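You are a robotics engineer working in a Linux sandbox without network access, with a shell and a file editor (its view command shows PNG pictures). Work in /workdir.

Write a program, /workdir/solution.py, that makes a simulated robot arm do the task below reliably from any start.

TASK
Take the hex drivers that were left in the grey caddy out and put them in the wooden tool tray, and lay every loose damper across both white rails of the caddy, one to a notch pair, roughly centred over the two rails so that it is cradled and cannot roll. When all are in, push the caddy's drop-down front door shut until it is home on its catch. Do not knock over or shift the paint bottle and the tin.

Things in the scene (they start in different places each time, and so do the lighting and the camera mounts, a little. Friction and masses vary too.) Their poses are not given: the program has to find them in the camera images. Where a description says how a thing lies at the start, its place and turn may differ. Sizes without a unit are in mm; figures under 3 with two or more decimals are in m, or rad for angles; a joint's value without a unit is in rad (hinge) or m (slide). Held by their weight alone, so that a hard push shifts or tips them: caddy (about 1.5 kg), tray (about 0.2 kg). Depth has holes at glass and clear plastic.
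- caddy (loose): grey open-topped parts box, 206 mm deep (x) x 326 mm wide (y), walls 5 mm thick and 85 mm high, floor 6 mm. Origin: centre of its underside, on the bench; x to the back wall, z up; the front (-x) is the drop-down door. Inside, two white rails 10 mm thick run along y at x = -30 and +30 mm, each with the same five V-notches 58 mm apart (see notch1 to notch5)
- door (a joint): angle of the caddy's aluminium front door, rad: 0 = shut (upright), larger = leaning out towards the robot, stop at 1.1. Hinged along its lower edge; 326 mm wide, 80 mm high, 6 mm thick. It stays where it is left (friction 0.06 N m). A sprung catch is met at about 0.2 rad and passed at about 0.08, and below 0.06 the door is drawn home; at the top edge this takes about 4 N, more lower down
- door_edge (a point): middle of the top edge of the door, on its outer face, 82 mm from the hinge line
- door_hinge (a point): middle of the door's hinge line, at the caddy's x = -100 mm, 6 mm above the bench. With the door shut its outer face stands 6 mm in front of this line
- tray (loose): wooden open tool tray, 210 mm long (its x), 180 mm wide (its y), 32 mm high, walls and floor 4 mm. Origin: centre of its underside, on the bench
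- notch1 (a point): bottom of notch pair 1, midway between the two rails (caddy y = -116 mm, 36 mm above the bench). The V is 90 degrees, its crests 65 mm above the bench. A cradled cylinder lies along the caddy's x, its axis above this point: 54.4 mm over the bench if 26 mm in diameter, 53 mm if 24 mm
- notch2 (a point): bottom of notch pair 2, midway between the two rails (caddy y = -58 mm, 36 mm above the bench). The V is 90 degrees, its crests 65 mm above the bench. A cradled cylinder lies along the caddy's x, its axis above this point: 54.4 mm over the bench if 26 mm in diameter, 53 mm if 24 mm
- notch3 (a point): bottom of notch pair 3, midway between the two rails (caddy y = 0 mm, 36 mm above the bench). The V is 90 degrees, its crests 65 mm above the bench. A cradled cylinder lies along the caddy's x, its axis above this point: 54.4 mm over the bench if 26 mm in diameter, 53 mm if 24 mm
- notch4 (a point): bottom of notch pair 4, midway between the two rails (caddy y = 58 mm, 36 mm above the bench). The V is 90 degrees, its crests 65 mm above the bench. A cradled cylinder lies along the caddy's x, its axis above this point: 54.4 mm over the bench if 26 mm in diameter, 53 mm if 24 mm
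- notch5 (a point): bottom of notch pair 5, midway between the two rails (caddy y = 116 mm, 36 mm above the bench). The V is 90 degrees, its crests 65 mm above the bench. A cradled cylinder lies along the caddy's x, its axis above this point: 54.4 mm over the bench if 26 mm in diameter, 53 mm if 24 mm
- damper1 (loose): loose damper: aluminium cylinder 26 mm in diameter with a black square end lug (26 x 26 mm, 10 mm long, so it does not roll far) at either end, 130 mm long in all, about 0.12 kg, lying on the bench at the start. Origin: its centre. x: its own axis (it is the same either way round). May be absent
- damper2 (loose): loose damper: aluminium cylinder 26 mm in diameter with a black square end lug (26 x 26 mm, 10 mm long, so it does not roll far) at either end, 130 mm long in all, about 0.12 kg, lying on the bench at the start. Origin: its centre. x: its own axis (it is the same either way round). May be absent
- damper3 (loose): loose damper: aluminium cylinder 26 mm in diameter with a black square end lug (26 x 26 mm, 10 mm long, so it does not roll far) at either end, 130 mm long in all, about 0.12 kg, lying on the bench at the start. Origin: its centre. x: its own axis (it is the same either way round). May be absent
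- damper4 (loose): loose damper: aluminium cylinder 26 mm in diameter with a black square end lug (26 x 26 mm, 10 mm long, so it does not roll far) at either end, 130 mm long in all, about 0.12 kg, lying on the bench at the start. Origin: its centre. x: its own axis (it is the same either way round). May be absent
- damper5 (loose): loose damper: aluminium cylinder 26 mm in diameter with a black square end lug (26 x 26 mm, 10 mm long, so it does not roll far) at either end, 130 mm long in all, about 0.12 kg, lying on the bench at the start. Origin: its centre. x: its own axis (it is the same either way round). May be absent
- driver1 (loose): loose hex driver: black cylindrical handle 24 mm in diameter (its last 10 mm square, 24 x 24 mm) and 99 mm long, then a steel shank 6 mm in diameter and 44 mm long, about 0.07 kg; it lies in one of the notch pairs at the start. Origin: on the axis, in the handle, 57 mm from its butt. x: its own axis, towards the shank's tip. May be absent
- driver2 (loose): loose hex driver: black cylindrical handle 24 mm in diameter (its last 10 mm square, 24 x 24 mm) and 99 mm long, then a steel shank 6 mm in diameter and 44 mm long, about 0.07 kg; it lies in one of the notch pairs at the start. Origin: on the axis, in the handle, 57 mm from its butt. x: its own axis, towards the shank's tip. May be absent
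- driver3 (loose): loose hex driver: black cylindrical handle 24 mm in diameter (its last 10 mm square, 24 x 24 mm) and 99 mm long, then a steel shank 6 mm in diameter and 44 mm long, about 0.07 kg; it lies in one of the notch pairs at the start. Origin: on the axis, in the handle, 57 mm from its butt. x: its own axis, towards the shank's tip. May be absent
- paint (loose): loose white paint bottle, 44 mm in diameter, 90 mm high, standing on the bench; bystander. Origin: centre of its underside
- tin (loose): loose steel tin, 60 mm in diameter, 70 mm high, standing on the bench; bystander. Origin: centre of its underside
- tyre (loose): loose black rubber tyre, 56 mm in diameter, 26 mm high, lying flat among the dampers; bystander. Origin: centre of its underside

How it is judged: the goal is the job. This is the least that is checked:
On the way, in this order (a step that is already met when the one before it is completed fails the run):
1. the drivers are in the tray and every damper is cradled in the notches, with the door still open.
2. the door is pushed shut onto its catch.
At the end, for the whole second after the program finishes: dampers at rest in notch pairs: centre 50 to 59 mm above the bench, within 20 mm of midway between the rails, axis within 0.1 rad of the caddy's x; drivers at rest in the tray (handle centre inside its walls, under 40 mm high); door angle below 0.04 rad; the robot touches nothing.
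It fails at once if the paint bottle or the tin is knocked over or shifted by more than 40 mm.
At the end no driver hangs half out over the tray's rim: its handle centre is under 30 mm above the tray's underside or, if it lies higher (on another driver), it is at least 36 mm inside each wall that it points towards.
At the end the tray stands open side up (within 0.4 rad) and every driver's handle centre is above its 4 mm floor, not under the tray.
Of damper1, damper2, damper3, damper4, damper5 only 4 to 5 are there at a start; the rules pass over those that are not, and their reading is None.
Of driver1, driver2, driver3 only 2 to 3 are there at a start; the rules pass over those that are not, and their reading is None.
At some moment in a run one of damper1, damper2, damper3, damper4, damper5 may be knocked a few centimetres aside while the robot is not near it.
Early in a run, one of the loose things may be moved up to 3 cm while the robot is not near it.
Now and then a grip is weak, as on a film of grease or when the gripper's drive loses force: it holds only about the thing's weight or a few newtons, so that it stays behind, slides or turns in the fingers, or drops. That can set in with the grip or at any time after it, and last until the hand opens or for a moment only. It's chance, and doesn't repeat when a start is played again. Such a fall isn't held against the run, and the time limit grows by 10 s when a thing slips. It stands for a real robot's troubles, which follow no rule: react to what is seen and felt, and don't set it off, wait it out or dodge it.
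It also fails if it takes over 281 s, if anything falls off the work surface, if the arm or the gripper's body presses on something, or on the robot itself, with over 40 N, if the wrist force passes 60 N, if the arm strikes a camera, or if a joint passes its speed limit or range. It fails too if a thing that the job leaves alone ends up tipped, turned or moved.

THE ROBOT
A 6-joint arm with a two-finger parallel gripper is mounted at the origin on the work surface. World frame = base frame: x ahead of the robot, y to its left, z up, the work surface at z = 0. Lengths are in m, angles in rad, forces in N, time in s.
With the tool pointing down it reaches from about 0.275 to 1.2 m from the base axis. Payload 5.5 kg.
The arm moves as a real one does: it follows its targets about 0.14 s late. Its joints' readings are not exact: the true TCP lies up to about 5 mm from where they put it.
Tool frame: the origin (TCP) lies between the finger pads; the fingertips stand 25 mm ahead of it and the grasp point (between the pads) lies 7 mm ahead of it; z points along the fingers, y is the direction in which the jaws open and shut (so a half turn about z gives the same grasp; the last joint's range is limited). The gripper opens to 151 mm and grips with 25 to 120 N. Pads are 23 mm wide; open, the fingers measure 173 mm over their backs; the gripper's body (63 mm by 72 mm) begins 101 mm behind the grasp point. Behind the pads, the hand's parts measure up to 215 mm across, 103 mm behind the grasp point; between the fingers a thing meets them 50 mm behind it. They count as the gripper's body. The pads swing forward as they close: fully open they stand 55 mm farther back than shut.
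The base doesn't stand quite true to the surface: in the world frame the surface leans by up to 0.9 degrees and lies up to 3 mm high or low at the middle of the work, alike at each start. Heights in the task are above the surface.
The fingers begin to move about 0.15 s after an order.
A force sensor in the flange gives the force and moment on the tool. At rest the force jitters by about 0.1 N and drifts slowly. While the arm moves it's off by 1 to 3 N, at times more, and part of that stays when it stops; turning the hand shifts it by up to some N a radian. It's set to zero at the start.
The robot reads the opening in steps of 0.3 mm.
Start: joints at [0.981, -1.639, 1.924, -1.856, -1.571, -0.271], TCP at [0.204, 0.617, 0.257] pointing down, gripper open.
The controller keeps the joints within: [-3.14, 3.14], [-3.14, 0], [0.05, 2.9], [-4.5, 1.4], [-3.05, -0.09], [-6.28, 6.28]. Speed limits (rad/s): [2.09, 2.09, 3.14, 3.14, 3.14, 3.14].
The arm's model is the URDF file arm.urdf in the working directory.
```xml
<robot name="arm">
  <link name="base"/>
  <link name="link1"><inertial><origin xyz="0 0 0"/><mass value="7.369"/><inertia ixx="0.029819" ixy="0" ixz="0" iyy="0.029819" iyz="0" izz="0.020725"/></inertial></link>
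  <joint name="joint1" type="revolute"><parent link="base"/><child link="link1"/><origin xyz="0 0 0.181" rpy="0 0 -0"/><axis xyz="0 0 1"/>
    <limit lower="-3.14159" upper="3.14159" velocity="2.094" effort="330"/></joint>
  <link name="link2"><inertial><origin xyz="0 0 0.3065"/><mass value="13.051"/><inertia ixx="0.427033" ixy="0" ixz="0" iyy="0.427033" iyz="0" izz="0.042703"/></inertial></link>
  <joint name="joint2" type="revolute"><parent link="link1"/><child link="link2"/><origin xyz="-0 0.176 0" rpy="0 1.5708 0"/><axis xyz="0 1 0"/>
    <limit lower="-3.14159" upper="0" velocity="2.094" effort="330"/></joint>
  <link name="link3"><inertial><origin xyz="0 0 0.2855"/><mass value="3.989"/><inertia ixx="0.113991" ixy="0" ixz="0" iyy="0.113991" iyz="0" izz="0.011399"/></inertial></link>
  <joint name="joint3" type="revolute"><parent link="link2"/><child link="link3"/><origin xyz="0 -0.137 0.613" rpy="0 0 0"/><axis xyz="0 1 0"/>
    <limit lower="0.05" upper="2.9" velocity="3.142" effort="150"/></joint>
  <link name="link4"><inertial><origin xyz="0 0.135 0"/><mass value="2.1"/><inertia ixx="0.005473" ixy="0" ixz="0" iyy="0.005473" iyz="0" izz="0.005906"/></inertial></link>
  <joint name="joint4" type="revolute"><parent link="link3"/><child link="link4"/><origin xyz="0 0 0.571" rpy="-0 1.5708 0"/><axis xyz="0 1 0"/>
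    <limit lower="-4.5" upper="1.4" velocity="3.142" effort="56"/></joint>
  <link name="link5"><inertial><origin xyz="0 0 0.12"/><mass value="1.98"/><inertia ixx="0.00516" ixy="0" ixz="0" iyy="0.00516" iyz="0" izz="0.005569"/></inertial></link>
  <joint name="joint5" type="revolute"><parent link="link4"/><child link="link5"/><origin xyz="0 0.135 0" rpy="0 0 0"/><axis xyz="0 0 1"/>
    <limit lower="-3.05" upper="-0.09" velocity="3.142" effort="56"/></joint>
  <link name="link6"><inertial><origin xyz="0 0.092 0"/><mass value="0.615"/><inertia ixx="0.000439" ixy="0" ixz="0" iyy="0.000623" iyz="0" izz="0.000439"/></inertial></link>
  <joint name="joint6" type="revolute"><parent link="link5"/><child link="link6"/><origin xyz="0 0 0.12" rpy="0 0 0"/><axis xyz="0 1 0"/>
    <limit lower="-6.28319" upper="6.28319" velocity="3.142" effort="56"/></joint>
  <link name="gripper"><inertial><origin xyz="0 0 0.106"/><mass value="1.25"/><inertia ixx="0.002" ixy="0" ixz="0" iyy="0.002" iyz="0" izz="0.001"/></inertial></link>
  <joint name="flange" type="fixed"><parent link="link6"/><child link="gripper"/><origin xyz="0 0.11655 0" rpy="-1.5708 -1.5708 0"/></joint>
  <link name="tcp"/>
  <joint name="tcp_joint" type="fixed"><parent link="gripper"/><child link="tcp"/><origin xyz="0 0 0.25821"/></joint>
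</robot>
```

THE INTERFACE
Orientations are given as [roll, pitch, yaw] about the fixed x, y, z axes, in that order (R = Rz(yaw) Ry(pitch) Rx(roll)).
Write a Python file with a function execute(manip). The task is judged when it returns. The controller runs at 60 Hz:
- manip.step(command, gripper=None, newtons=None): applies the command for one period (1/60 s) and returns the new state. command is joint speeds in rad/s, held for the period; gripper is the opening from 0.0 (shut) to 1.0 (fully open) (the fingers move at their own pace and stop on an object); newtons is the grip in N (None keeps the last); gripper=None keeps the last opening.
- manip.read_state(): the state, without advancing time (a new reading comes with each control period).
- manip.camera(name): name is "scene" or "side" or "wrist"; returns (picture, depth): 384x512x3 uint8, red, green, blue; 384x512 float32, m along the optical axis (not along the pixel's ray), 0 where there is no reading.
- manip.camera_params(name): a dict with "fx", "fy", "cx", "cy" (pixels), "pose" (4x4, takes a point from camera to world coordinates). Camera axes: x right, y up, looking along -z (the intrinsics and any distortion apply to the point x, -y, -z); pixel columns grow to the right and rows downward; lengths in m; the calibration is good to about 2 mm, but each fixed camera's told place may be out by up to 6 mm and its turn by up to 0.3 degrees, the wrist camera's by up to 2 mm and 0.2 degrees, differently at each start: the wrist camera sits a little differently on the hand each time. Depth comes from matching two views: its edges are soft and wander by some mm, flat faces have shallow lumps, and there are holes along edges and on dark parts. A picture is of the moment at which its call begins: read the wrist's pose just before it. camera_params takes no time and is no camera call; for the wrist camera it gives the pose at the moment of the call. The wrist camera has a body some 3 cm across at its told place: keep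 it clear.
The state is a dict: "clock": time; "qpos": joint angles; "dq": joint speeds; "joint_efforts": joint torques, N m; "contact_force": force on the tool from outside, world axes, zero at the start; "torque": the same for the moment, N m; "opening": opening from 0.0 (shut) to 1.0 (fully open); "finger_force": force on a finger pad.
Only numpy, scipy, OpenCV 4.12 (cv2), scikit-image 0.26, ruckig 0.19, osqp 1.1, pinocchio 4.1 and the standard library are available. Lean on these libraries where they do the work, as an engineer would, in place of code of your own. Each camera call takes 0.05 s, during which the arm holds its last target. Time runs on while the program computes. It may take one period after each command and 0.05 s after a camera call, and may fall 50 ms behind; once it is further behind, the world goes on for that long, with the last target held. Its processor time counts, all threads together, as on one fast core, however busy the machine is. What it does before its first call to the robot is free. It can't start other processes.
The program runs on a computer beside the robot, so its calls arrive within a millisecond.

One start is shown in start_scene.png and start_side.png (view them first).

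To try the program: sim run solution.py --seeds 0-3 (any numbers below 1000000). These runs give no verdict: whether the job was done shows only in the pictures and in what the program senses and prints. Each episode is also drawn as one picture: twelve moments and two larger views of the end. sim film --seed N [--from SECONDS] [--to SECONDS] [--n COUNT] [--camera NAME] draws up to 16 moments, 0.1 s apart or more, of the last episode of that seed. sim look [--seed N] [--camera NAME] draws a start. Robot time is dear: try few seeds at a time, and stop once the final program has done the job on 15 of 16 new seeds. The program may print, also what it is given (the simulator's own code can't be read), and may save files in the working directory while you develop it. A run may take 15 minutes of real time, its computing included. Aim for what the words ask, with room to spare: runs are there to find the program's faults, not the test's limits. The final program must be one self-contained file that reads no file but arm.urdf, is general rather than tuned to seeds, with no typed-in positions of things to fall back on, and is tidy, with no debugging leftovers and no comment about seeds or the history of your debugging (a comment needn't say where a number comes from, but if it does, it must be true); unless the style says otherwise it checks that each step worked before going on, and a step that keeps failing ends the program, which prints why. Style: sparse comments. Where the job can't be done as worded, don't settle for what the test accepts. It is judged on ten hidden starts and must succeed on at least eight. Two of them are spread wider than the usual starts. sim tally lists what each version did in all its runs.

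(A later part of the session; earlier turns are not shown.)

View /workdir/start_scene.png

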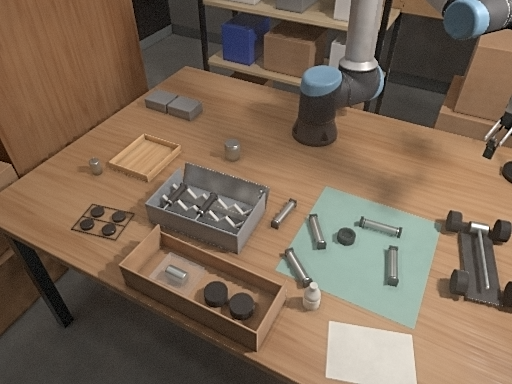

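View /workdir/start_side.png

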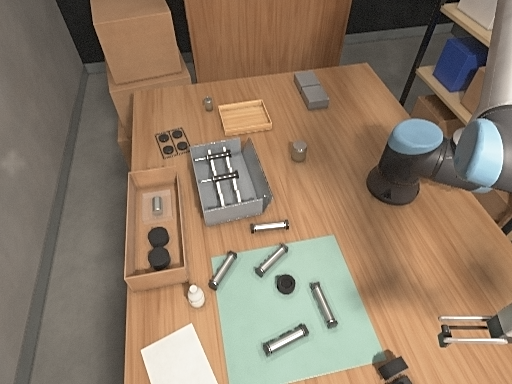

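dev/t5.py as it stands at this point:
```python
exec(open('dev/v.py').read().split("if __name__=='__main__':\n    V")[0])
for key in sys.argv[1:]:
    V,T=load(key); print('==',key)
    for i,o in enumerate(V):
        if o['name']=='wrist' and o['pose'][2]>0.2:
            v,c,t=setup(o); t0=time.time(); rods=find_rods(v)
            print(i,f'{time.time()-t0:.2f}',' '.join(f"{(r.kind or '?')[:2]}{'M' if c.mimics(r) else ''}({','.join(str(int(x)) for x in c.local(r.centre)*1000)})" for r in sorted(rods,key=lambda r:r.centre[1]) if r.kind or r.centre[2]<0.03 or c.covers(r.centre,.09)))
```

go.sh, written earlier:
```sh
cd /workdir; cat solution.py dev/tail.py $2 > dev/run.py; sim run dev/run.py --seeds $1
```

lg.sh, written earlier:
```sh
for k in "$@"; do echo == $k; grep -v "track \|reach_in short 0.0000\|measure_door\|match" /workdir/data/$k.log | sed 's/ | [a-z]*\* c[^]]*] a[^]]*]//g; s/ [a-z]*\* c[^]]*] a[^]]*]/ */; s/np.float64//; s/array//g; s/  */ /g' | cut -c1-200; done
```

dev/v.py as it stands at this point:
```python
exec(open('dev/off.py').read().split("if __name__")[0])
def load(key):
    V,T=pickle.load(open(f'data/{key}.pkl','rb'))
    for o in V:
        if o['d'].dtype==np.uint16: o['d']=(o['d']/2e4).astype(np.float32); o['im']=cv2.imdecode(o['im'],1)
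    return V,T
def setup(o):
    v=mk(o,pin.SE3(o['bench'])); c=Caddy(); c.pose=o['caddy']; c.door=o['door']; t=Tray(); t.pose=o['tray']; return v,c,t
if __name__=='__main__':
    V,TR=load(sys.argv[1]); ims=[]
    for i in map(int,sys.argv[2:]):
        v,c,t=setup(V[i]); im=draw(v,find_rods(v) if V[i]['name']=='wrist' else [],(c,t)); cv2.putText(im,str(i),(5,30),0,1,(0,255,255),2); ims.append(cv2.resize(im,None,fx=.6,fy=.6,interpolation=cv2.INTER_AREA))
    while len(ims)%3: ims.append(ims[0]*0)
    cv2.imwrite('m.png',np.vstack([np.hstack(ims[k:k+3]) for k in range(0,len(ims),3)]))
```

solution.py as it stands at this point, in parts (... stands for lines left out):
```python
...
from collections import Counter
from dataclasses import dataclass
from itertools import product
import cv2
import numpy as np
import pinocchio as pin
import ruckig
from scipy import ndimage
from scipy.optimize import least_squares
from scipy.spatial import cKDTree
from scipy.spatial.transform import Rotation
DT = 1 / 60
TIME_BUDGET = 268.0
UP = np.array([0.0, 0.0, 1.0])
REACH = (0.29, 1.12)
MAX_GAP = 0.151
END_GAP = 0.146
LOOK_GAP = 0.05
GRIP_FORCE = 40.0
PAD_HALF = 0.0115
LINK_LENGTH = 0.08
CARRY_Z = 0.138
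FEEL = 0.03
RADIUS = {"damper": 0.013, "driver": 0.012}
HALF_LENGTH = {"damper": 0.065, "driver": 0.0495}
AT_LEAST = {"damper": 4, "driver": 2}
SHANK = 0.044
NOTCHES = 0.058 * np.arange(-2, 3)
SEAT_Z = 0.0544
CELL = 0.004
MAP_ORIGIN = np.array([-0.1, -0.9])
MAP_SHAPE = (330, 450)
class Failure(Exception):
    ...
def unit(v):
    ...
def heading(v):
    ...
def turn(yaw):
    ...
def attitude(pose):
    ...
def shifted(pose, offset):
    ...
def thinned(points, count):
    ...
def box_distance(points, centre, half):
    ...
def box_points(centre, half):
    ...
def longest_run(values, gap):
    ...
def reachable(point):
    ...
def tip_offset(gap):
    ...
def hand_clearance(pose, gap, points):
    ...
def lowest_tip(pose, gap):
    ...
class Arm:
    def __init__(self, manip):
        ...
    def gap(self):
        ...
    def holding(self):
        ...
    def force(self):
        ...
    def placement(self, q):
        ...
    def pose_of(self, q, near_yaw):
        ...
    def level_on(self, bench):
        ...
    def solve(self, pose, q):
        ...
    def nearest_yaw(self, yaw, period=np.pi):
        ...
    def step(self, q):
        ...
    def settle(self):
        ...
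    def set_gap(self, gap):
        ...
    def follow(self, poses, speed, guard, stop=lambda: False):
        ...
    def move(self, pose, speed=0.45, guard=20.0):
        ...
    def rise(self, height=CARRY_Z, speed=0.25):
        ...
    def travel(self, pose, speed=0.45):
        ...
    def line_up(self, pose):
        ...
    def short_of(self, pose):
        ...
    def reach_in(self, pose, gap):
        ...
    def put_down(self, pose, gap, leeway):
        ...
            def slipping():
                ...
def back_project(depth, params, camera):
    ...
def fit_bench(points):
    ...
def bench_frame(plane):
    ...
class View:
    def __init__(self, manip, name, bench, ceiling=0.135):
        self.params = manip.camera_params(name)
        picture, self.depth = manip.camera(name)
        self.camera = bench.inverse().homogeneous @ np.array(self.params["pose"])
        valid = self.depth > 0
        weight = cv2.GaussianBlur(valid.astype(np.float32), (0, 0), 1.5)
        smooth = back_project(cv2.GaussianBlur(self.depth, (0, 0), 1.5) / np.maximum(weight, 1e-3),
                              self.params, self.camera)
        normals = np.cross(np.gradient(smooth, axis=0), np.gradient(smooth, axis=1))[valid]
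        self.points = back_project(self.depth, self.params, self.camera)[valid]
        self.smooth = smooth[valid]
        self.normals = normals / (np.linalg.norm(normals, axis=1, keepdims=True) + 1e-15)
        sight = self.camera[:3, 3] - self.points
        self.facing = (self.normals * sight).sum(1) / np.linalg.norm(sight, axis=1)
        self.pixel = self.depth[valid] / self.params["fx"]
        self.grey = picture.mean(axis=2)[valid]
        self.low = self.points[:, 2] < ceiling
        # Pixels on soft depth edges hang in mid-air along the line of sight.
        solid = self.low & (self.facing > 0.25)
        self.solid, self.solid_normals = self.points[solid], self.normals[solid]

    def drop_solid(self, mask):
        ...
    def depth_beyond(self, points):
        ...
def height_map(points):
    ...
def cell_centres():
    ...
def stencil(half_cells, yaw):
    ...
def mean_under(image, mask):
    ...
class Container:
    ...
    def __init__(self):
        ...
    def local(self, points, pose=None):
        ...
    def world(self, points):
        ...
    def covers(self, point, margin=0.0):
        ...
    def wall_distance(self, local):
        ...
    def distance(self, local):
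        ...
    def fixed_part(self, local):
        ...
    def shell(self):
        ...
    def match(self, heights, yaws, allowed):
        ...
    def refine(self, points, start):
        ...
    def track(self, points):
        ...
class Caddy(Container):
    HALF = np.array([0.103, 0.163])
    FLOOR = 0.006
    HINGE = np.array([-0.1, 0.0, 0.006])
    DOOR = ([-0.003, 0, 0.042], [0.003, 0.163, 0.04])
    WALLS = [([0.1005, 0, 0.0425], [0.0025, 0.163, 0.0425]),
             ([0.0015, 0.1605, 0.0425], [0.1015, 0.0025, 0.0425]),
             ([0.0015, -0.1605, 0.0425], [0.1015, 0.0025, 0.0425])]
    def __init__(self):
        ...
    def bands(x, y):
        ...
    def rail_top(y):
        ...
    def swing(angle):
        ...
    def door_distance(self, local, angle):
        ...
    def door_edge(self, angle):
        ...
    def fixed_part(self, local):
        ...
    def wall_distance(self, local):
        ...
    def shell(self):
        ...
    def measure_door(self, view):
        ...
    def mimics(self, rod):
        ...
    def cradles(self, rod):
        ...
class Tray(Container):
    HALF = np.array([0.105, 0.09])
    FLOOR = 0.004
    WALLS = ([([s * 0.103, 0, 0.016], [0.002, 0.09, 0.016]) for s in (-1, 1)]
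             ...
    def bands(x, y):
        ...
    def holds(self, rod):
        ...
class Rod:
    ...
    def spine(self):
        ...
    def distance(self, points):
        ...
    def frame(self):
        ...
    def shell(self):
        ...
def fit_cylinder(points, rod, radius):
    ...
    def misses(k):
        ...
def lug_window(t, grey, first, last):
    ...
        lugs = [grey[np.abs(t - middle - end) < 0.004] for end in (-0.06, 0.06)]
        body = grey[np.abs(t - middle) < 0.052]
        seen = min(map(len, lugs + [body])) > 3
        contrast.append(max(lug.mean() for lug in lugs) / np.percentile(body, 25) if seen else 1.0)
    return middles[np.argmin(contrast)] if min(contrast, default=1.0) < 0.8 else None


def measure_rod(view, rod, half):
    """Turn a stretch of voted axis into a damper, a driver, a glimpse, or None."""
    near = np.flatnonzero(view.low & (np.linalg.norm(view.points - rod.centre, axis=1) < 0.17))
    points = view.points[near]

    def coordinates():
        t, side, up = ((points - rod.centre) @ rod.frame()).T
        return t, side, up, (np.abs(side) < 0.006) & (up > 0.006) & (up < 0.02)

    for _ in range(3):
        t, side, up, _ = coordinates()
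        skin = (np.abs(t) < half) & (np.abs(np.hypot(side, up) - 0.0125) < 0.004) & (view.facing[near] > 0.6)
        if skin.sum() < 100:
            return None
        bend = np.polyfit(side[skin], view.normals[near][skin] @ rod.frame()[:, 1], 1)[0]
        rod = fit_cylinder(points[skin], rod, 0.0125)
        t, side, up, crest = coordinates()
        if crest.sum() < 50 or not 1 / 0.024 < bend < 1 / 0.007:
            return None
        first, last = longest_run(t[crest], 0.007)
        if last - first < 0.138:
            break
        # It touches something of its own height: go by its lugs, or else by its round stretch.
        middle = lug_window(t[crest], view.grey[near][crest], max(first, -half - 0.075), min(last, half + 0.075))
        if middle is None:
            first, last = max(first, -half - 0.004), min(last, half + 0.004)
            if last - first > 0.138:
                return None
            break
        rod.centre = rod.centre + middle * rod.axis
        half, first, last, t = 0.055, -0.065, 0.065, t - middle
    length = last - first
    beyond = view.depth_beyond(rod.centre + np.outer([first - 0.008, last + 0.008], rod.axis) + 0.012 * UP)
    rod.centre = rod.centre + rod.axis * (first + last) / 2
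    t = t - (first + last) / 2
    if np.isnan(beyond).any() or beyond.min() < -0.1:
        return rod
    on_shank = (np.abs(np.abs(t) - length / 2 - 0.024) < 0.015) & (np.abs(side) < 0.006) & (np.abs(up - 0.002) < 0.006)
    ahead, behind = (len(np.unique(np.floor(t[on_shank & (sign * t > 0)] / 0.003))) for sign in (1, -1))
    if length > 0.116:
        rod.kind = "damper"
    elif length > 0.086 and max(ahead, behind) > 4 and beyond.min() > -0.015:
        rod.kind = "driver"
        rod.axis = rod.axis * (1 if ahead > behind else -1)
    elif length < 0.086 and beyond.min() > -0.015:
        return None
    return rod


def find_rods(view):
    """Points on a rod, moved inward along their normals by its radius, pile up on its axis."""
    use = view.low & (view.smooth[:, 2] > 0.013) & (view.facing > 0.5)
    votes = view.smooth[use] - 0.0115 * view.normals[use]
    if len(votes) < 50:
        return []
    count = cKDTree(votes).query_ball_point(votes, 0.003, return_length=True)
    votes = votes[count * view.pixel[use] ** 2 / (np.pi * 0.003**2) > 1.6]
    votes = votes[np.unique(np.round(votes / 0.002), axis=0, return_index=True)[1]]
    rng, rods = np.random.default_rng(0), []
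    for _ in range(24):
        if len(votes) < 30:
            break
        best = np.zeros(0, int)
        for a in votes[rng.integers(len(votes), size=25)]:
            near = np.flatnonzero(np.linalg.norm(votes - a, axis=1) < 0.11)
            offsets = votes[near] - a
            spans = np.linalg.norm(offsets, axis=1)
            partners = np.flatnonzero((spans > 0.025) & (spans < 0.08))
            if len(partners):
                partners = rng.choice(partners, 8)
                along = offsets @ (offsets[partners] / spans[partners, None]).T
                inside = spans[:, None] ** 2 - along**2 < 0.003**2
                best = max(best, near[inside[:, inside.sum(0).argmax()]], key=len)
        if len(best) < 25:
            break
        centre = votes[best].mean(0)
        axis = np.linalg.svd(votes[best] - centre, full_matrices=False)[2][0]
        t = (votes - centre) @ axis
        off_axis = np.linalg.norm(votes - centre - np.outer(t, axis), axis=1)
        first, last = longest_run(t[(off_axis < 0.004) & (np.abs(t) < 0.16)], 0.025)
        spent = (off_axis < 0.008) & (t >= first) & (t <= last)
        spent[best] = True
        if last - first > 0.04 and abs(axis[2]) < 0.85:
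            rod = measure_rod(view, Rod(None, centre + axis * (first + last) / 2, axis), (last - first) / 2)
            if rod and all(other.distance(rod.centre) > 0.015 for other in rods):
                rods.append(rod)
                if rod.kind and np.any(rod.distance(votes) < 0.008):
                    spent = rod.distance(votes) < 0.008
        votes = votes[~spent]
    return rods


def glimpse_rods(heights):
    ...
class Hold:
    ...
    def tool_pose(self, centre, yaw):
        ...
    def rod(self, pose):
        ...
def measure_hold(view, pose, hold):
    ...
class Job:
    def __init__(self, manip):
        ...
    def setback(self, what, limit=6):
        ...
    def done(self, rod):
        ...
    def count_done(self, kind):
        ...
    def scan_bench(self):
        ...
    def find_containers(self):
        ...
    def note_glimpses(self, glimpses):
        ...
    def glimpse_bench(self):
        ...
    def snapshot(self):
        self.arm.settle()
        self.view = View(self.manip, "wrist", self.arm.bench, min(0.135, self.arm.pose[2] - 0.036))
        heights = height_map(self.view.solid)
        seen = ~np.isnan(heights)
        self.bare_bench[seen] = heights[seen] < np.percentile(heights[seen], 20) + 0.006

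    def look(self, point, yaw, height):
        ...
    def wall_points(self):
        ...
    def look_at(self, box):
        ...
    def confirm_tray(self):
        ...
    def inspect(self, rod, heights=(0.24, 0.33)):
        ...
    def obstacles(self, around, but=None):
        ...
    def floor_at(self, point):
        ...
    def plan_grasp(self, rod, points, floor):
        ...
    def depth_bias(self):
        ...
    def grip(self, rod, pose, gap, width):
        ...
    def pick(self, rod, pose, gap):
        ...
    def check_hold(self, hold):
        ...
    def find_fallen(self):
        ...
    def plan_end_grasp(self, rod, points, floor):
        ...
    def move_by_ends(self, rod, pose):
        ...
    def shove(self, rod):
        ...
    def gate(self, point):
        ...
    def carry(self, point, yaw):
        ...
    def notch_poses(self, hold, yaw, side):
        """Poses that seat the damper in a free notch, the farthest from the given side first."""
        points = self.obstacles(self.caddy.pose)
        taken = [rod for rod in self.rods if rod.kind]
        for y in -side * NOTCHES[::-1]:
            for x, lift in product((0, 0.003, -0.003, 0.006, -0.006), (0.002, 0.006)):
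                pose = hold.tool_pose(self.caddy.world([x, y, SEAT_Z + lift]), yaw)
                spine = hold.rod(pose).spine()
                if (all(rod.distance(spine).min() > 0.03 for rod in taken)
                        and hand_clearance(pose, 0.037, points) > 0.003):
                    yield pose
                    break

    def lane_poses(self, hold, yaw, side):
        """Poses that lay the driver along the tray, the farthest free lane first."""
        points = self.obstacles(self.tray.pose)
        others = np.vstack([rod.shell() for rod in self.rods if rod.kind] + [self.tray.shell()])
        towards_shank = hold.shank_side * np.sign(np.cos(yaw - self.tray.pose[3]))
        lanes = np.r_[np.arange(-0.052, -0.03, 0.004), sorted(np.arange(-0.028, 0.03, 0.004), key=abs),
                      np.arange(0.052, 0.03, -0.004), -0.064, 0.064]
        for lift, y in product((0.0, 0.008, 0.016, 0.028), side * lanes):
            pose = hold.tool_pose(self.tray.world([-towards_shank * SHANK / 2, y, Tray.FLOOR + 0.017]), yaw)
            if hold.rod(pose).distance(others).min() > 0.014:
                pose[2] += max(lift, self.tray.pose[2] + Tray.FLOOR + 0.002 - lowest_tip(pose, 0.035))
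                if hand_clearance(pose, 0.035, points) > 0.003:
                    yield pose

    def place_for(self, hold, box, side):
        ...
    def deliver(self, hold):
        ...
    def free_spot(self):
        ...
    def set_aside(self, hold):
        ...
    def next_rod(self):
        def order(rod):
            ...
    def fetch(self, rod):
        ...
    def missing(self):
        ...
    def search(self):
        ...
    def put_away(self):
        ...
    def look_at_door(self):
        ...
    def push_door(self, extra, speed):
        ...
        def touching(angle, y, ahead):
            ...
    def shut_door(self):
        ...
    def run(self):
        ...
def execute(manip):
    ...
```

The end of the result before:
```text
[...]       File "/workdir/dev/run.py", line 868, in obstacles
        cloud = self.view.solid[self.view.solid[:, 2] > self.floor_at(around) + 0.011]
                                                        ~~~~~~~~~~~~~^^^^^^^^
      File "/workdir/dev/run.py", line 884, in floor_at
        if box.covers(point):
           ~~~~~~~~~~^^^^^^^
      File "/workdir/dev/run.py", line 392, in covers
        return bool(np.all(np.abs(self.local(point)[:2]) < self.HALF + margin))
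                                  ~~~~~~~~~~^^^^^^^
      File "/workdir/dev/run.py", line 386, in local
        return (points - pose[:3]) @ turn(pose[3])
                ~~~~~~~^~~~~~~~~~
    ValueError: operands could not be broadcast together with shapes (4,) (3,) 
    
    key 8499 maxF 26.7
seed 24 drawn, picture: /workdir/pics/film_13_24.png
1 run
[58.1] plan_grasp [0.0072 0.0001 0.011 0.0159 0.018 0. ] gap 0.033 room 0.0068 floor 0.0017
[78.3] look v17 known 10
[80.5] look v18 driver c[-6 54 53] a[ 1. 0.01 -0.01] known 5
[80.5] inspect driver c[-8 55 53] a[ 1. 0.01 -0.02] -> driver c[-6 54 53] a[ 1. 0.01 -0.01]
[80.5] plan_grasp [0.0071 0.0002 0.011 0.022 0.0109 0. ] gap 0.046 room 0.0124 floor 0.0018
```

```bash
cd /workdir; sed -i 's/self.obstacles(self.tray.pose)/self.obstacles(self.tray.pose[:3])/; s/self.obstacles(self.caddy.pose)/self.obstacles(self.caddy.pose[:3])/' solution.py; grep -c "" solution.py; grep -o "def [a-z_]*" solution.py | sort | uniq -d; sh dev/lg.sh 8499 | grep -v measure_hold | head -18; python dev/v.py 8499 $(grep -o "look v[0-9]*" data/8499.log | cut -c7- | tail -9)
```

View /workdir/m.png

```text
1253
def __init__
def bands
def distance
def fixed_part
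def shell
def wall_distance
== 8499
[0.0] glimpse_bench [([0.646, 0.294]), ([0.458, 0.346]), ([0.398, 0.274]), ([0.534, 0.35 ]), ([ 0.502, -0.218]), ([ 0.502, -0.134]), ([ 0.506, -0.058])]
[6.5] look v2 known 8
[8.7] look v3 driver c[ -15 -102 48] a[ 1. -0.01 0. ] | driver c[-13 70 48] a[ 1. 0.01 -0.01] known 10
[10.9] look v4 damper c[-79 487 15] a[ 0.41 -0.91 -0. ] | damper c[-159 506 15] a[ 0.04 -1. 0.01] | damper c[-228 427 15] a[ 0.75 -0.67 0.01] known 11
[12.6] look v5 damper c[-77 485 16] a[ 0.41 -0.91 -0. ] | damper c[-226 426 16] a[ 0.75 -0.66 0. ] | damper c[-157 504 16] a[ 0.04 -1. 0. ] known 11
[12.6] inspect damper c[-79 487 15] a[ 0.41 -0.91 -0. ] -> damper c[-77 485 16] a[ 0.41 -0.91 -0. ]
[12.6] plan_grasp [ 0. -0. 0.0139 -1.1342 0.0016 0. ] gap 0.048 room 0.0290 floor -0.0010
[32.5] look v8 damper c[ 35 433 14] a[ 0.76 -0.65 0.01] | damper c[ -1 179 14] a[ 1. -0. -0.01] | driver c[-6 53 53] a[ 1. -0.01 -0. ] known 11
[34.6] look v9 damper c[-156 502 16] a[ 0.04 -1. 0. ] known 11
[34.6] inspect damper c[-157 504 16] a[ 0.04 -1. 0. ] -> damper c[-156 502 16] a[ 0.04 -1. 0. ]
[36.1] look v10 damper c[ 39 430 16] a[ 0.77 -0.64 -0. ] | damper c[-216 364 16] a[ 0.75 -0.66 0. ] known 11
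[36.1] inspect damper c[ 35 433 14] a[ 0.76 -0.65 0.01] -> damper c[ 39 430 16] a[ 0.77 -0.64 -0. ]
[36.1] plan_grasp [ 0. -0. 0.0139 -0.6865 0.0002 0. ] gap 0.048 room 0.0577 floor -0.0014
[55.7] look v13 damper c[-129 500 16] a[ 0.05 -1. 0. ] known 11
[58.1] look v14 driver c[ -11 -119 52] a[ 1. 0.01 -0.02] | driver c[-8 55 53] a[ 1. 0.01 -0.02] known 11
[58.1] inspect driver c[ -11 -116 53] a[ 1. -0.02 0. ] -> driver c[ -11 -119 52] a[ 1. 0.01 -0.02]
[58.1] plan_grasp [0.0072 0.0001 0.011 0.0159 0.018 0. ] gap 0.033 room 0.0068 floor 0.0017
```

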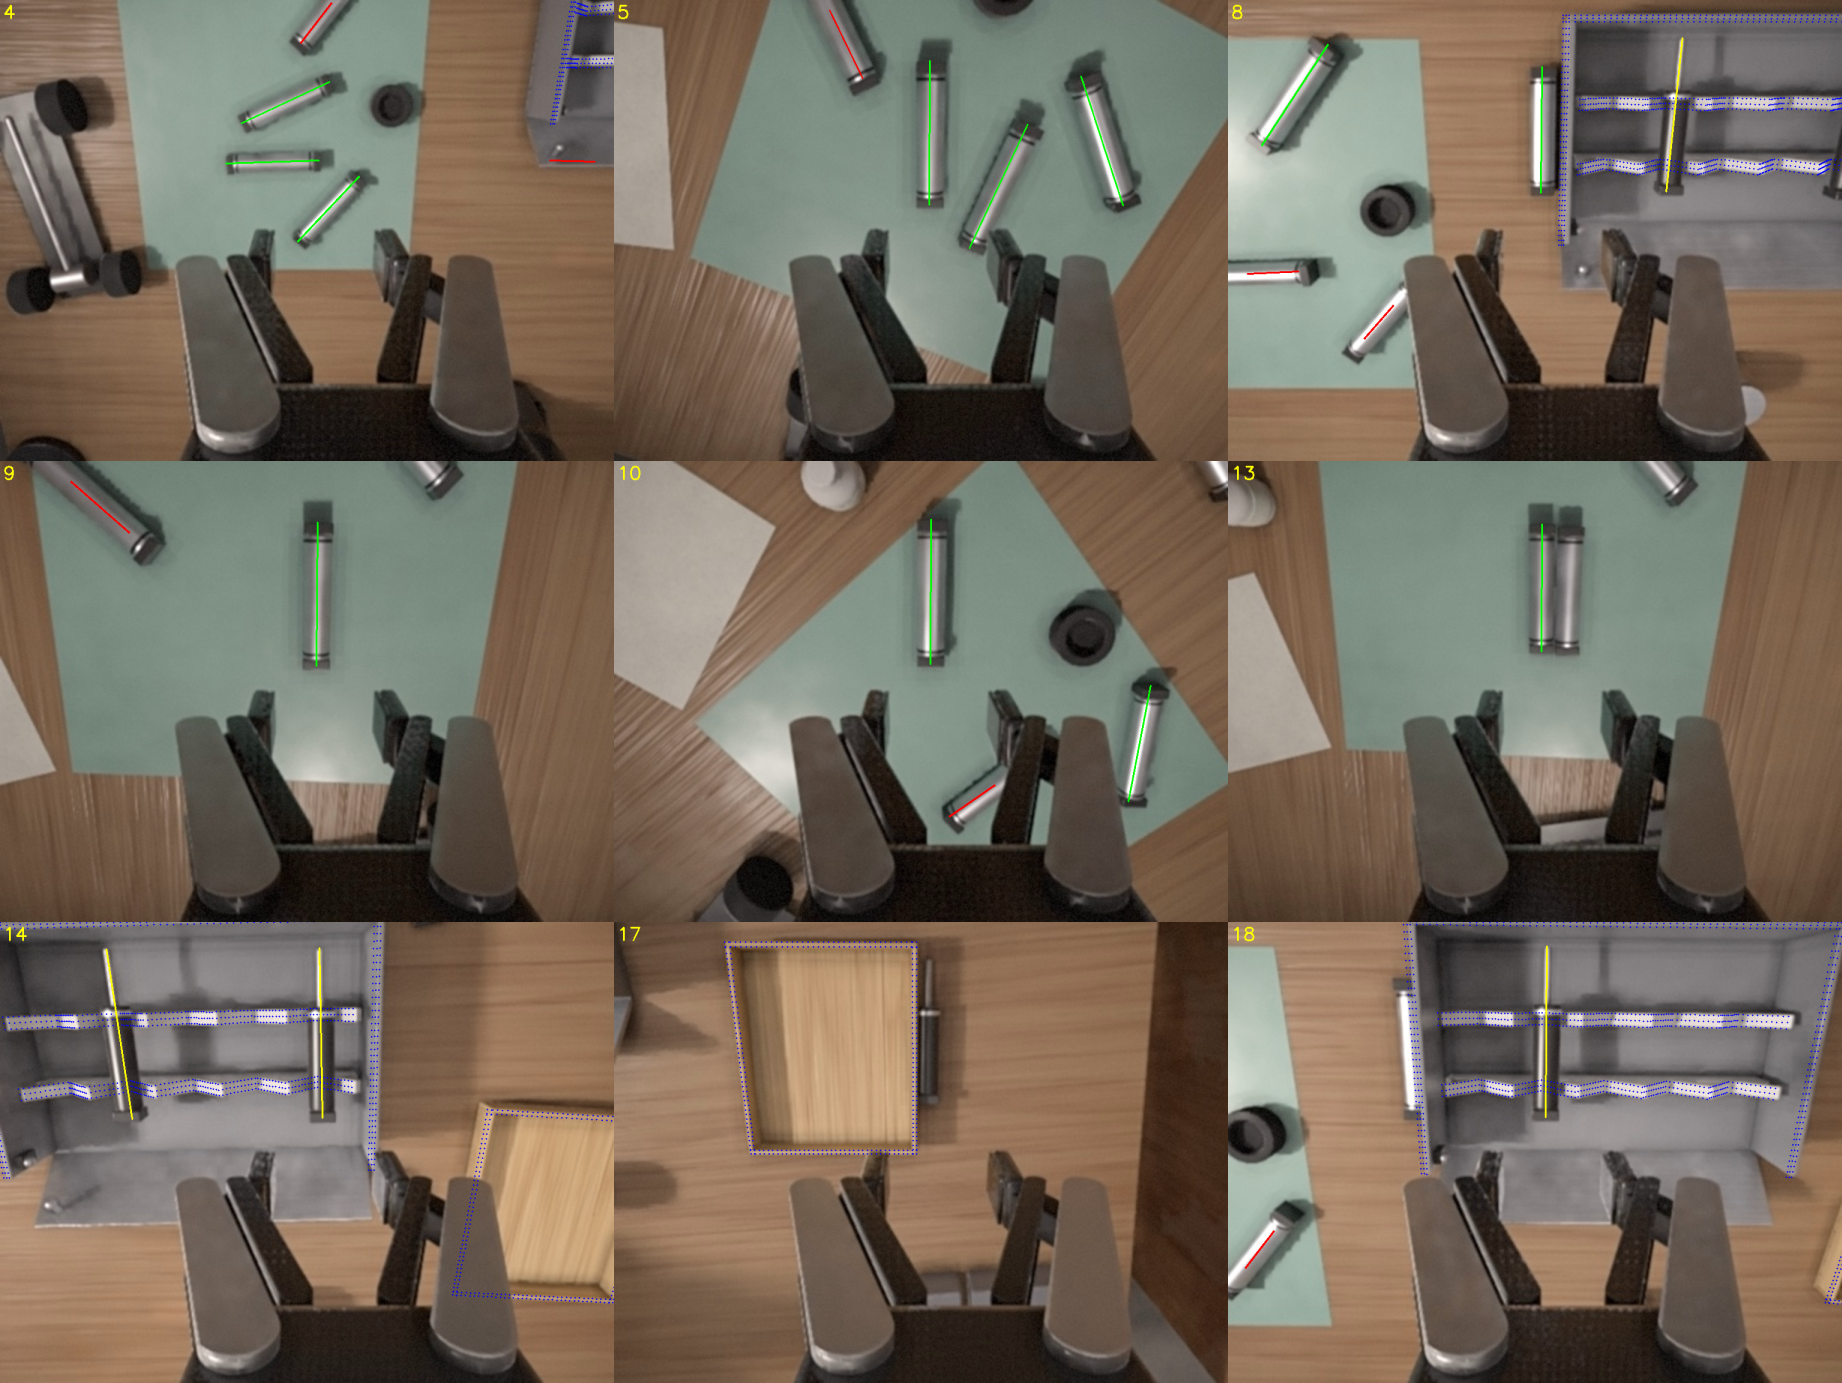

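```bash
cd /workdir; cp data/8499.pkl data/stage1.pkl; cat > dev/t7.py <<'E'
exec(open('dev/v.py').read().split("if __name__=='__main__':\n    V")[0])
import solution as S
V,T=load('stage1'); ims=[]
def tr(frame,ev,arg):
    if frame.f_code.co_name=='measure_rod':
        def f(fr,ev,arg):
            if ev=='return': l=fr.f_locals; print('  line',fr.f_lineno,arg and arg.kind,l['rod'].centre,{k:round(float(l[k]),4) for k in('half','bend','first','last') if k in l},l['skin'].sum())
            return f
        return f
for i in (13,17,8):
    v,c,t=setup(V[i]); print(i); sys.settrace(tr); find_rods(v); sys.settrace(None)
    P=V[i]['pose']; l=(v.points-P[:3])@turn(P[3]); m=(abs(l[:,0]-0.02)<0.03)&(abs(l[:,1])<0.06)&v.low
    im=np.full((500,1200,3),255,np.uint8); im[np.clip(450-v.points[m,2]*10000,0,499).astype(int),np.clip(l[m,1]*10000+600,0,1199).astype(int)]=0
    m&=(v.facing>0.5)&(v.smooth[:,2]>0.013); vo=(v.smooth-0.0115*v.normals)[m]; lv=(vo-P[:3])@turn(P[3]); im[np.clip(450-vo[:,2]*10000,0,499).astype(int),np.clip(lv[:,1]*10000+600,0,1199).astype(int)]=(0,0,255)
    ims.append(im)
cv2.imwrite('m.png',np.vstack(ims))
E
python dev/t7.py
```

View /workdir/m.png

```text
13
  line 639 damper [0.4833 0.3584 0.0118] {'half': 0.0597, 'bend': 44.0111, 'first': -0.065, 'last': 0.0634} 1532
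  line 611 None [0.4561 0.3575 0.0116] {'half': 0.0606, 'bend': 39.377} 1555
17
  line 611 None [ 0.4402 -0.6022  0.0066] {'half': 0.042, 'bend': 25.9995} 1089
8
  line 639 damper [0.6476 0.2922 0.0097] {'half': 0.06, 'bend': 70.9217, 'first': -0.0667, 'last': 0.0661} 1488
  line 639 damper [0.6144 0.0382 0.0101] {'half': 0.0592, 'bend': 75.7634, 'first': -0.065, 'last': 0.0655} 1335
  line 639 driver [ 0.611  -0.0874  0.0489] {'half': 0.0432, 'bend': 78.7624, 'first': -0.0506, 'last': 0.0485} 994
  line 629 None [0.4513 0.3461 0.0109] {'half': 0.0437, 'bend': 87.2784, 'first': -0.0452, 'last': 0.0479} 627
  line 629 None [0.3875 0.2301 0.0108] {'half': 0.0392, 'bend': 101.6984, 'first': -0.0509, 'last': 0.0664} 443
  line 611 None [ 0.4669 -0.2635  0.042 ] {'half': 0.0215, 'bend': 15.9665} 542
  line 611 None [ 0.4782 -0.2368  0.0302] {'half': 0.0274, 'bend': 2.2217} 729
```

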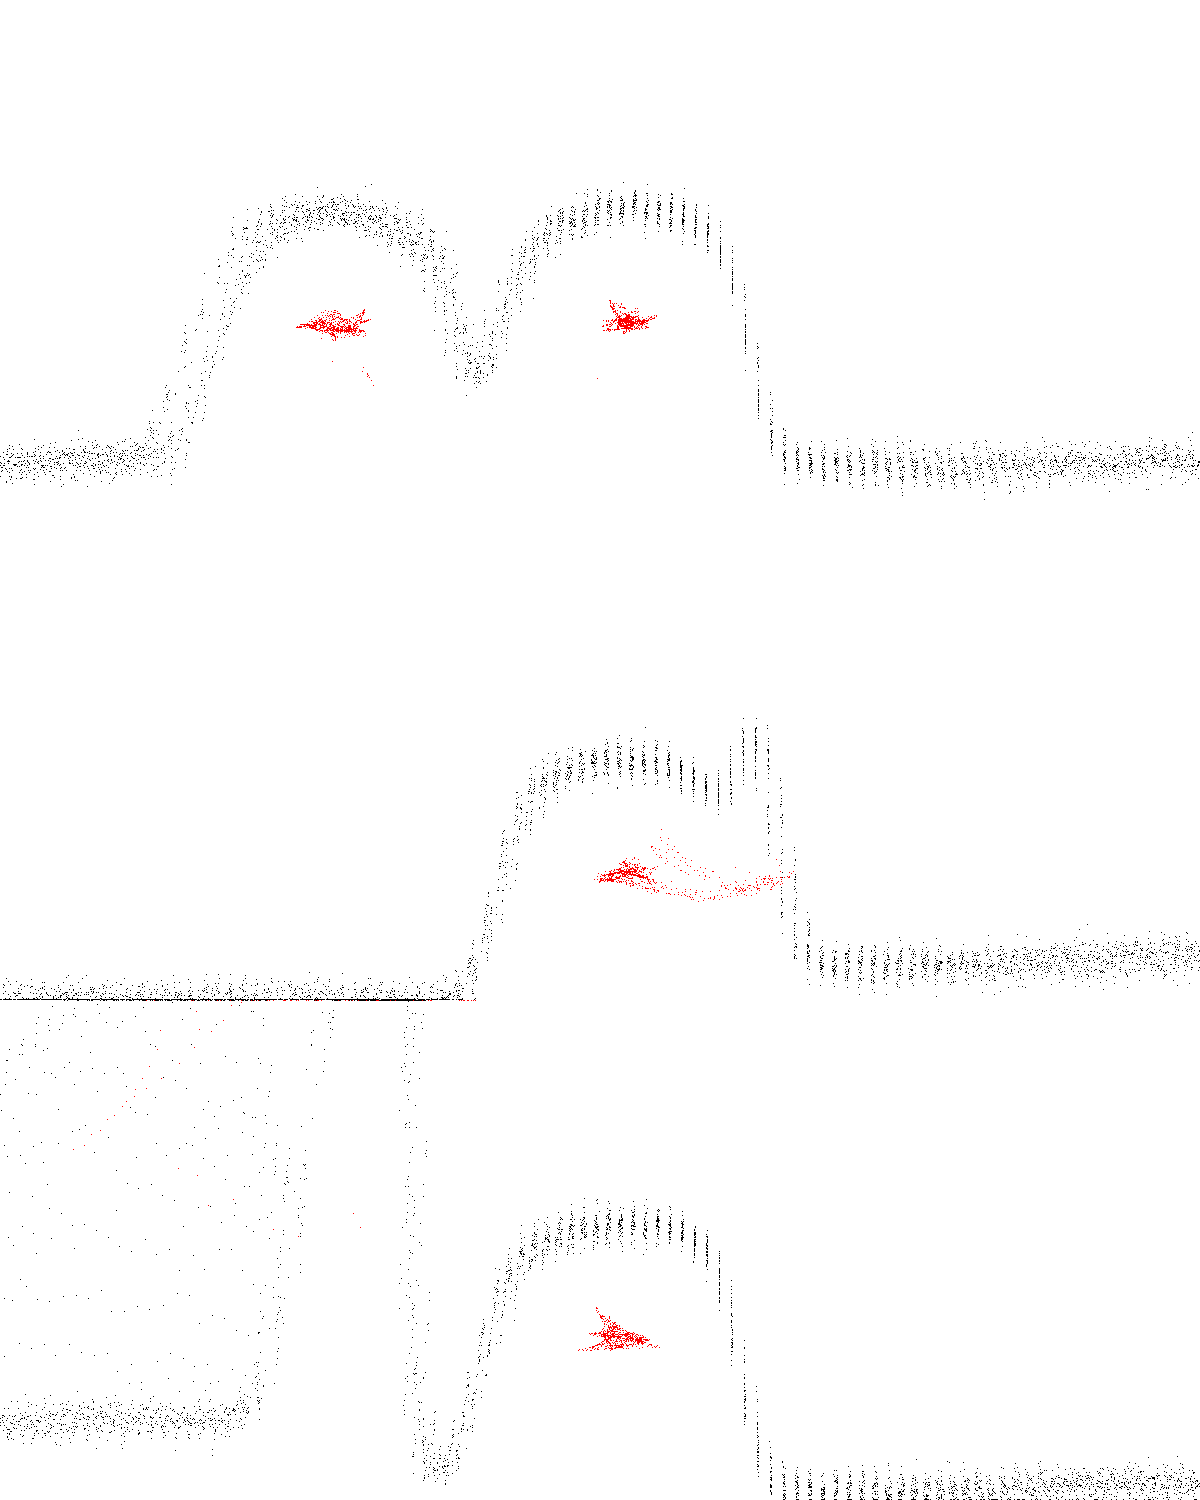

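```bash
cd /workdir; python dev/t5.py 7312 8967 8358 | cut -d' ' -f1,3- | sed 's/([^)]*)//g' > /tmp/a.txt; python - <<'E'
exec(open('dev/ed.py').read())
rep('''        skin = (np.abs(t) < half) & (np.abs(np.hypot(side, up) - 0.0125) < 0.004) & (view.facing[near] > 0.6)
''','''        _, normal_side, normal_up = (view.normals[near] @ rod.frame()).T
        radial = np.hypot(side, up)
        skin = ((np.abs(t) < half) & (np.abs(radial - 0.0125) < 0.004) & (view.facing[near] > 0.6)
                & (normal_side * side + normal_up * up > 0.92 * radial))
''')
rep("view.normals[near][skin] @ rod.frame()[:, 1], 1)[0]","normal_side[skin], 1)[0]")
rep("(view.smooth[:, 2] > 0.013)","(view.smooth[:, 2] > view.bench_level + 0.014)")
rep('''        # Pixels on soft''','''        self.bench_level = np.percentile(self.points[self.points[:, 2] > -0.02, 2], 12)
        # Pixels on soft''')
rep("heights[seen] < np.percentile(heights[seen], 20) + 0.006","heights[seen] < self.view.bench_level + 0.0075")
E
python dev/t7.py; python dev/t5.py 7312 8967 8358 | cut -d' ' -f1,3- | sed 's/([^)]*)//g' > /tmp/b.txt; diff /tmp/a.txt /tmp/b.txt | grep '^[<>]'; sh dev/go.sh 24 dev/stage.py; sh dev/lg.sh 8499 | grep -v measure_hold | tail -n +18
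```

```text
13
  line 643 damper [0.4842 0.3584 0.0118] {'half': 0.0597, 'bend': 79.2869, 'first': -0.065, 'last': 0.0634} 1349
  line 643 damper [0.4552 0.3586 0.0116] {'half': 0.0606, 'bend': 86.3652, 'first': -0.066, 'last': 0.0636} 1300
17
  line 643 driver [ 0.4387 -0.6029  0.0065] {'half': 0.042, 'bend': 72.4729, 'first': -0.0519, 'last': 0.049} 844
8
  line 643 damper [0.6475 0.292  0.0096] {'half': 0.06, 'bend': 75.2397, 'first': -0.0667, 'last': 0.0661} 1367
  line 643 damper [0.6144 0.0382 0.0101] {'half': 0.0592, 'bend': 76.1104, 'first': -0.065, 'last': 0.0655} 1321
  line 643 driver [ 0.611  -0.0876  0.0489] {'half': 0.0432, 'bend': 95.1955, 'first': -0.0506, 'last': 0.0485} 949
  line 633 None [0.4513 0.3461 0.0109] {'half': 0.0437, 'bend': 87.9383, 'first': -0.0452, 'last': 0.0479} 628
  line 633 None [0.3875 0.2301 0.0108] {'half': 0.0392, 'bend': 101.7089, 'first': -0.0509, 'last': 0.0664} 443
  line 615 None [ 0.4759 -0.2471  0.0312] {'half': 0.0379, 'bend': 14.2616} 406
< 2 ? ?
> 2 ? daM ?
< 10 dr dr
< 11 dr
> 10 ? dr dr
> 11 dr ?
< 19 dr dr dr
> 19 dr dr dr ?
< 22 ? ? ? da da
> 22 ? ? da da
< 27 ? da ?M ? da ?
> 27 dr da ?M ? da ?
< 31 dr dr da da da
< 32 da da da
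< 33 ? da da da
> 31 ? dr dr da da da
> 32 da da da da
> 33 ? da da da da
< 35 da da da
> 35 da da ?M da da
< 41 dr da da da da
< 42 dr dr da da da da
< 43 ? da da
< 44 ? ?M da da
< 45 ? da da
< 46 ? da da
< 47 ? ?M da da
> 41 dr da da da da da
> 42 ? dr dr da da da da da
> 43 ? ?M da da
> 44 ? da da da
> 45 ? ?M da da da
> 46 ? da da da
> 47 ? ?M da da da
< 49 ? ?M da da
< 50 ? da da
< 51 ? ?M da da
> 49 ? da da da
> 50 ? da da da
> 51 ? ?M da da da
< 19 ? ?M
> 19 ? drM
< 22 da
> 22 da dr
< 27 da da
> 27 da ?M da
< 31 da da da
> 31 da da da ?
< 36 
< 37 ?
> 36 da da ?
> 37 da da ?
< 41 da da da da
> 41 da da da ? da
< 4 dr dr dr da ?
> 4 dr dr dr drM da ?
< 13 dr dr
> 13 dr dr ?M
< 18 dr dr dr
> 18 dr dr dr ?
< 21 dr dr ?
> 21 dr dr ? ?M
< 29 ? da da da
< 31 dr da da
> 29 da da da
> 31 dr da da ?
< 45 da da da
< 46 da da da
> 45 da da da daM
> 46 da ?M da da
< 50 da ?M da da da ?M
> 50 da da ?M da da ?M
seed 24: ran (248.27 s, 11.45 s of it while the program computed)
  peaks (forces smoothed over 0.04 s; joint_speed as a share of its limit): {'wrist_N': 17.18, 'joint_speed': 0.68}
  printed:
    staged 78.8417
    98 s: no room for the fingers across a driver
    144 s: no room for the fingers across a damper
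    177 s: no room for the fingers across a damper
    all away 4 2
    key 8499 maxF 50.6
seed 24 drawn, picture: /workdir/pics/film_14_24.png
1 run
[58.3] plan_grasp [ 0.0071 0.0016 0.0109 0.0232 0.015 -0.13 ] gap 0.033 room 0.0083 floor 0.0016
[78.8] look v17 driver c[-183 -461 11] a[ 0.99 -0.1 -0.02] known 11
[79.8] look v18 driver c[-183 -461 11] a[ 1. -0.07 -0.01] known 7
[79.8] inspect driver c[-183 -461 11] a[ 0.99 -0.1 -0.02] -> driver c[-183 -461 11] a[ 1. -0.07 -0.01]
[82.1] look v19 driver c[-6 55 53] a[ 1. -0. -0.01] known 7
[82.1] inspect driver c[-8 55 53] a[ 1. -0. -0.01] -> driver c[-6 55 53] a[ 1. -0. -0.01]
[82.1] plan_grasp [0.0071 0.0001 0.011 0.0083 0.0136 0. ] gap 0.046 room 0.0126 floor 0.0020
[96.4] look v22 * | driver c[-186 -460 10] a[ 1. -0.07 -0.01] known 7
[97.7] look v23 driver c[-186 -459 10] a[ 1. -0.09 -0.02] known 7
[97.7] inspect driver c[-186 -460 10] a[ 1. -0.07 -0.01] -> driver c[-186 -459 10] a[ 1. -0.09 -0.02]
[97.7] setback no room for the fingers across a driver
[99.2] look v24 * | driver c[-184 -459 11] a[ 0.99 -0.13 -0.02] known 7
[99.2] inspect driver c[-186 -459 10] a[ 1. -0.09 -0.02] -> driver c[-184 -459 11] a[ 0.99 -0.13 -0.02]
[108.8] shove done
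[110.6] look v25 known 7
[111.7] look v26 known 8
[111.7] inspect driver c[ -63 -474 11] a[ 0.99 -0.13 -0.02] -> None
[114.1] look v27 damper c[ -5 181 14] a[ 1. 0. -0.01] known 8
[114.1] inspect damper c[ -4 181 14] a[ 1. -0.01 -0.01] -> damper c[ -5 181 14] a[ 1. 0. -0.01]
[116.1] look v28 damper c[-217 366 14] a[ 0.76 -0.65 -0. ] | damper c[-131 505 13] a[ 0.02 -1. 0. ] | damper c[-159 505 13] a[ 0.04 -1. 0. ] known 7
[116.1] inspect damper c[-218 364 16] a[ 0.77 -0.64 -0. ] -> damper c[-217 366 14] a[ 0.76 -0.65 -0. ]
[116.1] plan_grasp [ 0. -0. 0.0139 -0.7025 0.0037 0. ] gap 0.048 room 0.0524 floor -0.0025
[130.1] look v31 * known 8
[132.4] look v32 damper c[-126 502 16] a[ 0.03 -1. 0. ] | damper c[-155 503 16] a[ 0.04 -1. 0. ] known 6
[132.4] inspect damper c[-128 506 14] a[ 0.01 -1. 0. ] -> damper c[-126 502 16] a[ 0.03 -1. 0. ]
[133.3] look v33 damper c[-126 503 16] a[ 0.03 -1. 0. ] | damper c[-155 503 16] a[ 0.04 -1. -0. ] known 6
[133.3] inspect damper c[-155 503 16] a[ 0.04 -1. 0. ] -> damper c[-155 503 16] a[ 0.04 -1. -0. ]
[135.7] look v34 known 6
[136.9] look v35 driver c[-756 896 13] a[-0.5 0.86 -0.01] known 8
[136.9] inspect None c[-656 910 11] a[0.31 0.95 0.02] -> None
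[138.5] look v36 known 6
[138.5] inspect driver c[-756 896 13] a[-0.5 0.86 -0.01] -> None
[140.3] look v37 known 6
[141.6] look v38 known 6
[141.6] inspect None c[-350 827 9] a[ 0.19 -0.98 0.03] -> None
[144.4] look v39 damper c[ 0 180 14] a[ 1. -0. -0.01] known 6
[144.4] inspect damper c[ -2 180 14] a[ 1. -0. -0.01] -> damper c[ 0 180 14] a[ 1. -0. -0.01]
[144.4] setback no room for the fingers across a damper
[159.3] look v41 damper c[ 31 401 14] a[ 1. -0. 0.] known 6
[159.3] move_by_ends done
[161.2] look v42 damper c[ 32 396 15] a[ 1. 0.01 -0. ] known 5
[161.2] inspect damper c[ 31 401 14] a[ 1. -0. 0.] -> damper c[ 32 396 15] a[ 1. 0.01 -0. ]
[161.2] plan_grasp [ 0.0001 0. 0.0139 3.1586 -0.0048 0. ] gap 0.048 room 0.0801 floor -0.0014
[175.0] look v45 * known 6
[177.3] look v46 damper c[-129 509 15] a[ 0.03 -1. 0. ] | damper c[-157 511 15] a[ 0.01 -1. -0. ] known 5
[177.3] inspect damper c[-123 508 15] a[ 0.03 -1. 0. ] -> damper c[-129 509 15] a[ 0.03 -1. 0. ]
[177.3] setback no room for the fingers across a damper
[191.0] look v48 damper c[ -5 509 15] a[ 0.01 -1. 0.01] known 5
[191.0] move_by_ends done
[192.9] look v49 damper c[-156 510 16] a[ 0.03 -1. 0.01] | damper c[-10 509 15] a[ 0.02 -1. 0. ] known 5
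[192.9] inspect damper c[ -5 509 15] a[ 0.01 -1. 0.01] -> damper c[-10 509 15] a[ 0.02 -1. 0. ]
[192.9] plan_grasp [-0. 0. 0.0139 1.6037 0.0023 0. ] gap 0.048 room 0.0893 floor -0.0013
[206.9] look v52 * known 5
[209.3] look v53 damper c[-158 511 15] a[ 0.03 -1. 0.01] known 5
[209.3] inspect damper c[-157 510 16] a[ 0.03 -1. 0.01] -> damper c[-158 511 15] a[ 0.03 -1. 0.01]
[209.3] plan_grasp [-0. 0.0001 0.0139 1.6176 0.0082 0. ] gap 0.048 room 0.1206 floor -0.0017
[223.4] look v56 * known 6
[225.4] look v57 * known 6
[225.4] glimpse_bench [([ 0.5378, -0.6235])]
[228.1] look v60 * known 6
[230.3] look v61 driver c[ -76 -476 11] a[ 0.99 -0.1 -0.01] known 6
[230.3] inspect None c[ -84 -476 10] a[ 0.97 -0.25 0. ] -> driver c[ -76 -476 11] a[ 0.99 -0.1 -0.01]
[230.3] plan_grasp [ 0.0171 -0.0015 0.0159 3.054 -0.0123 0. ] gap 0.046 room 0.0096 floor -0.0039
[243.3] look v64 * known 6
[243.9] look v65 * known 6
[243.9] glimpse_bench []
[246.7] look v68 * known 6
```

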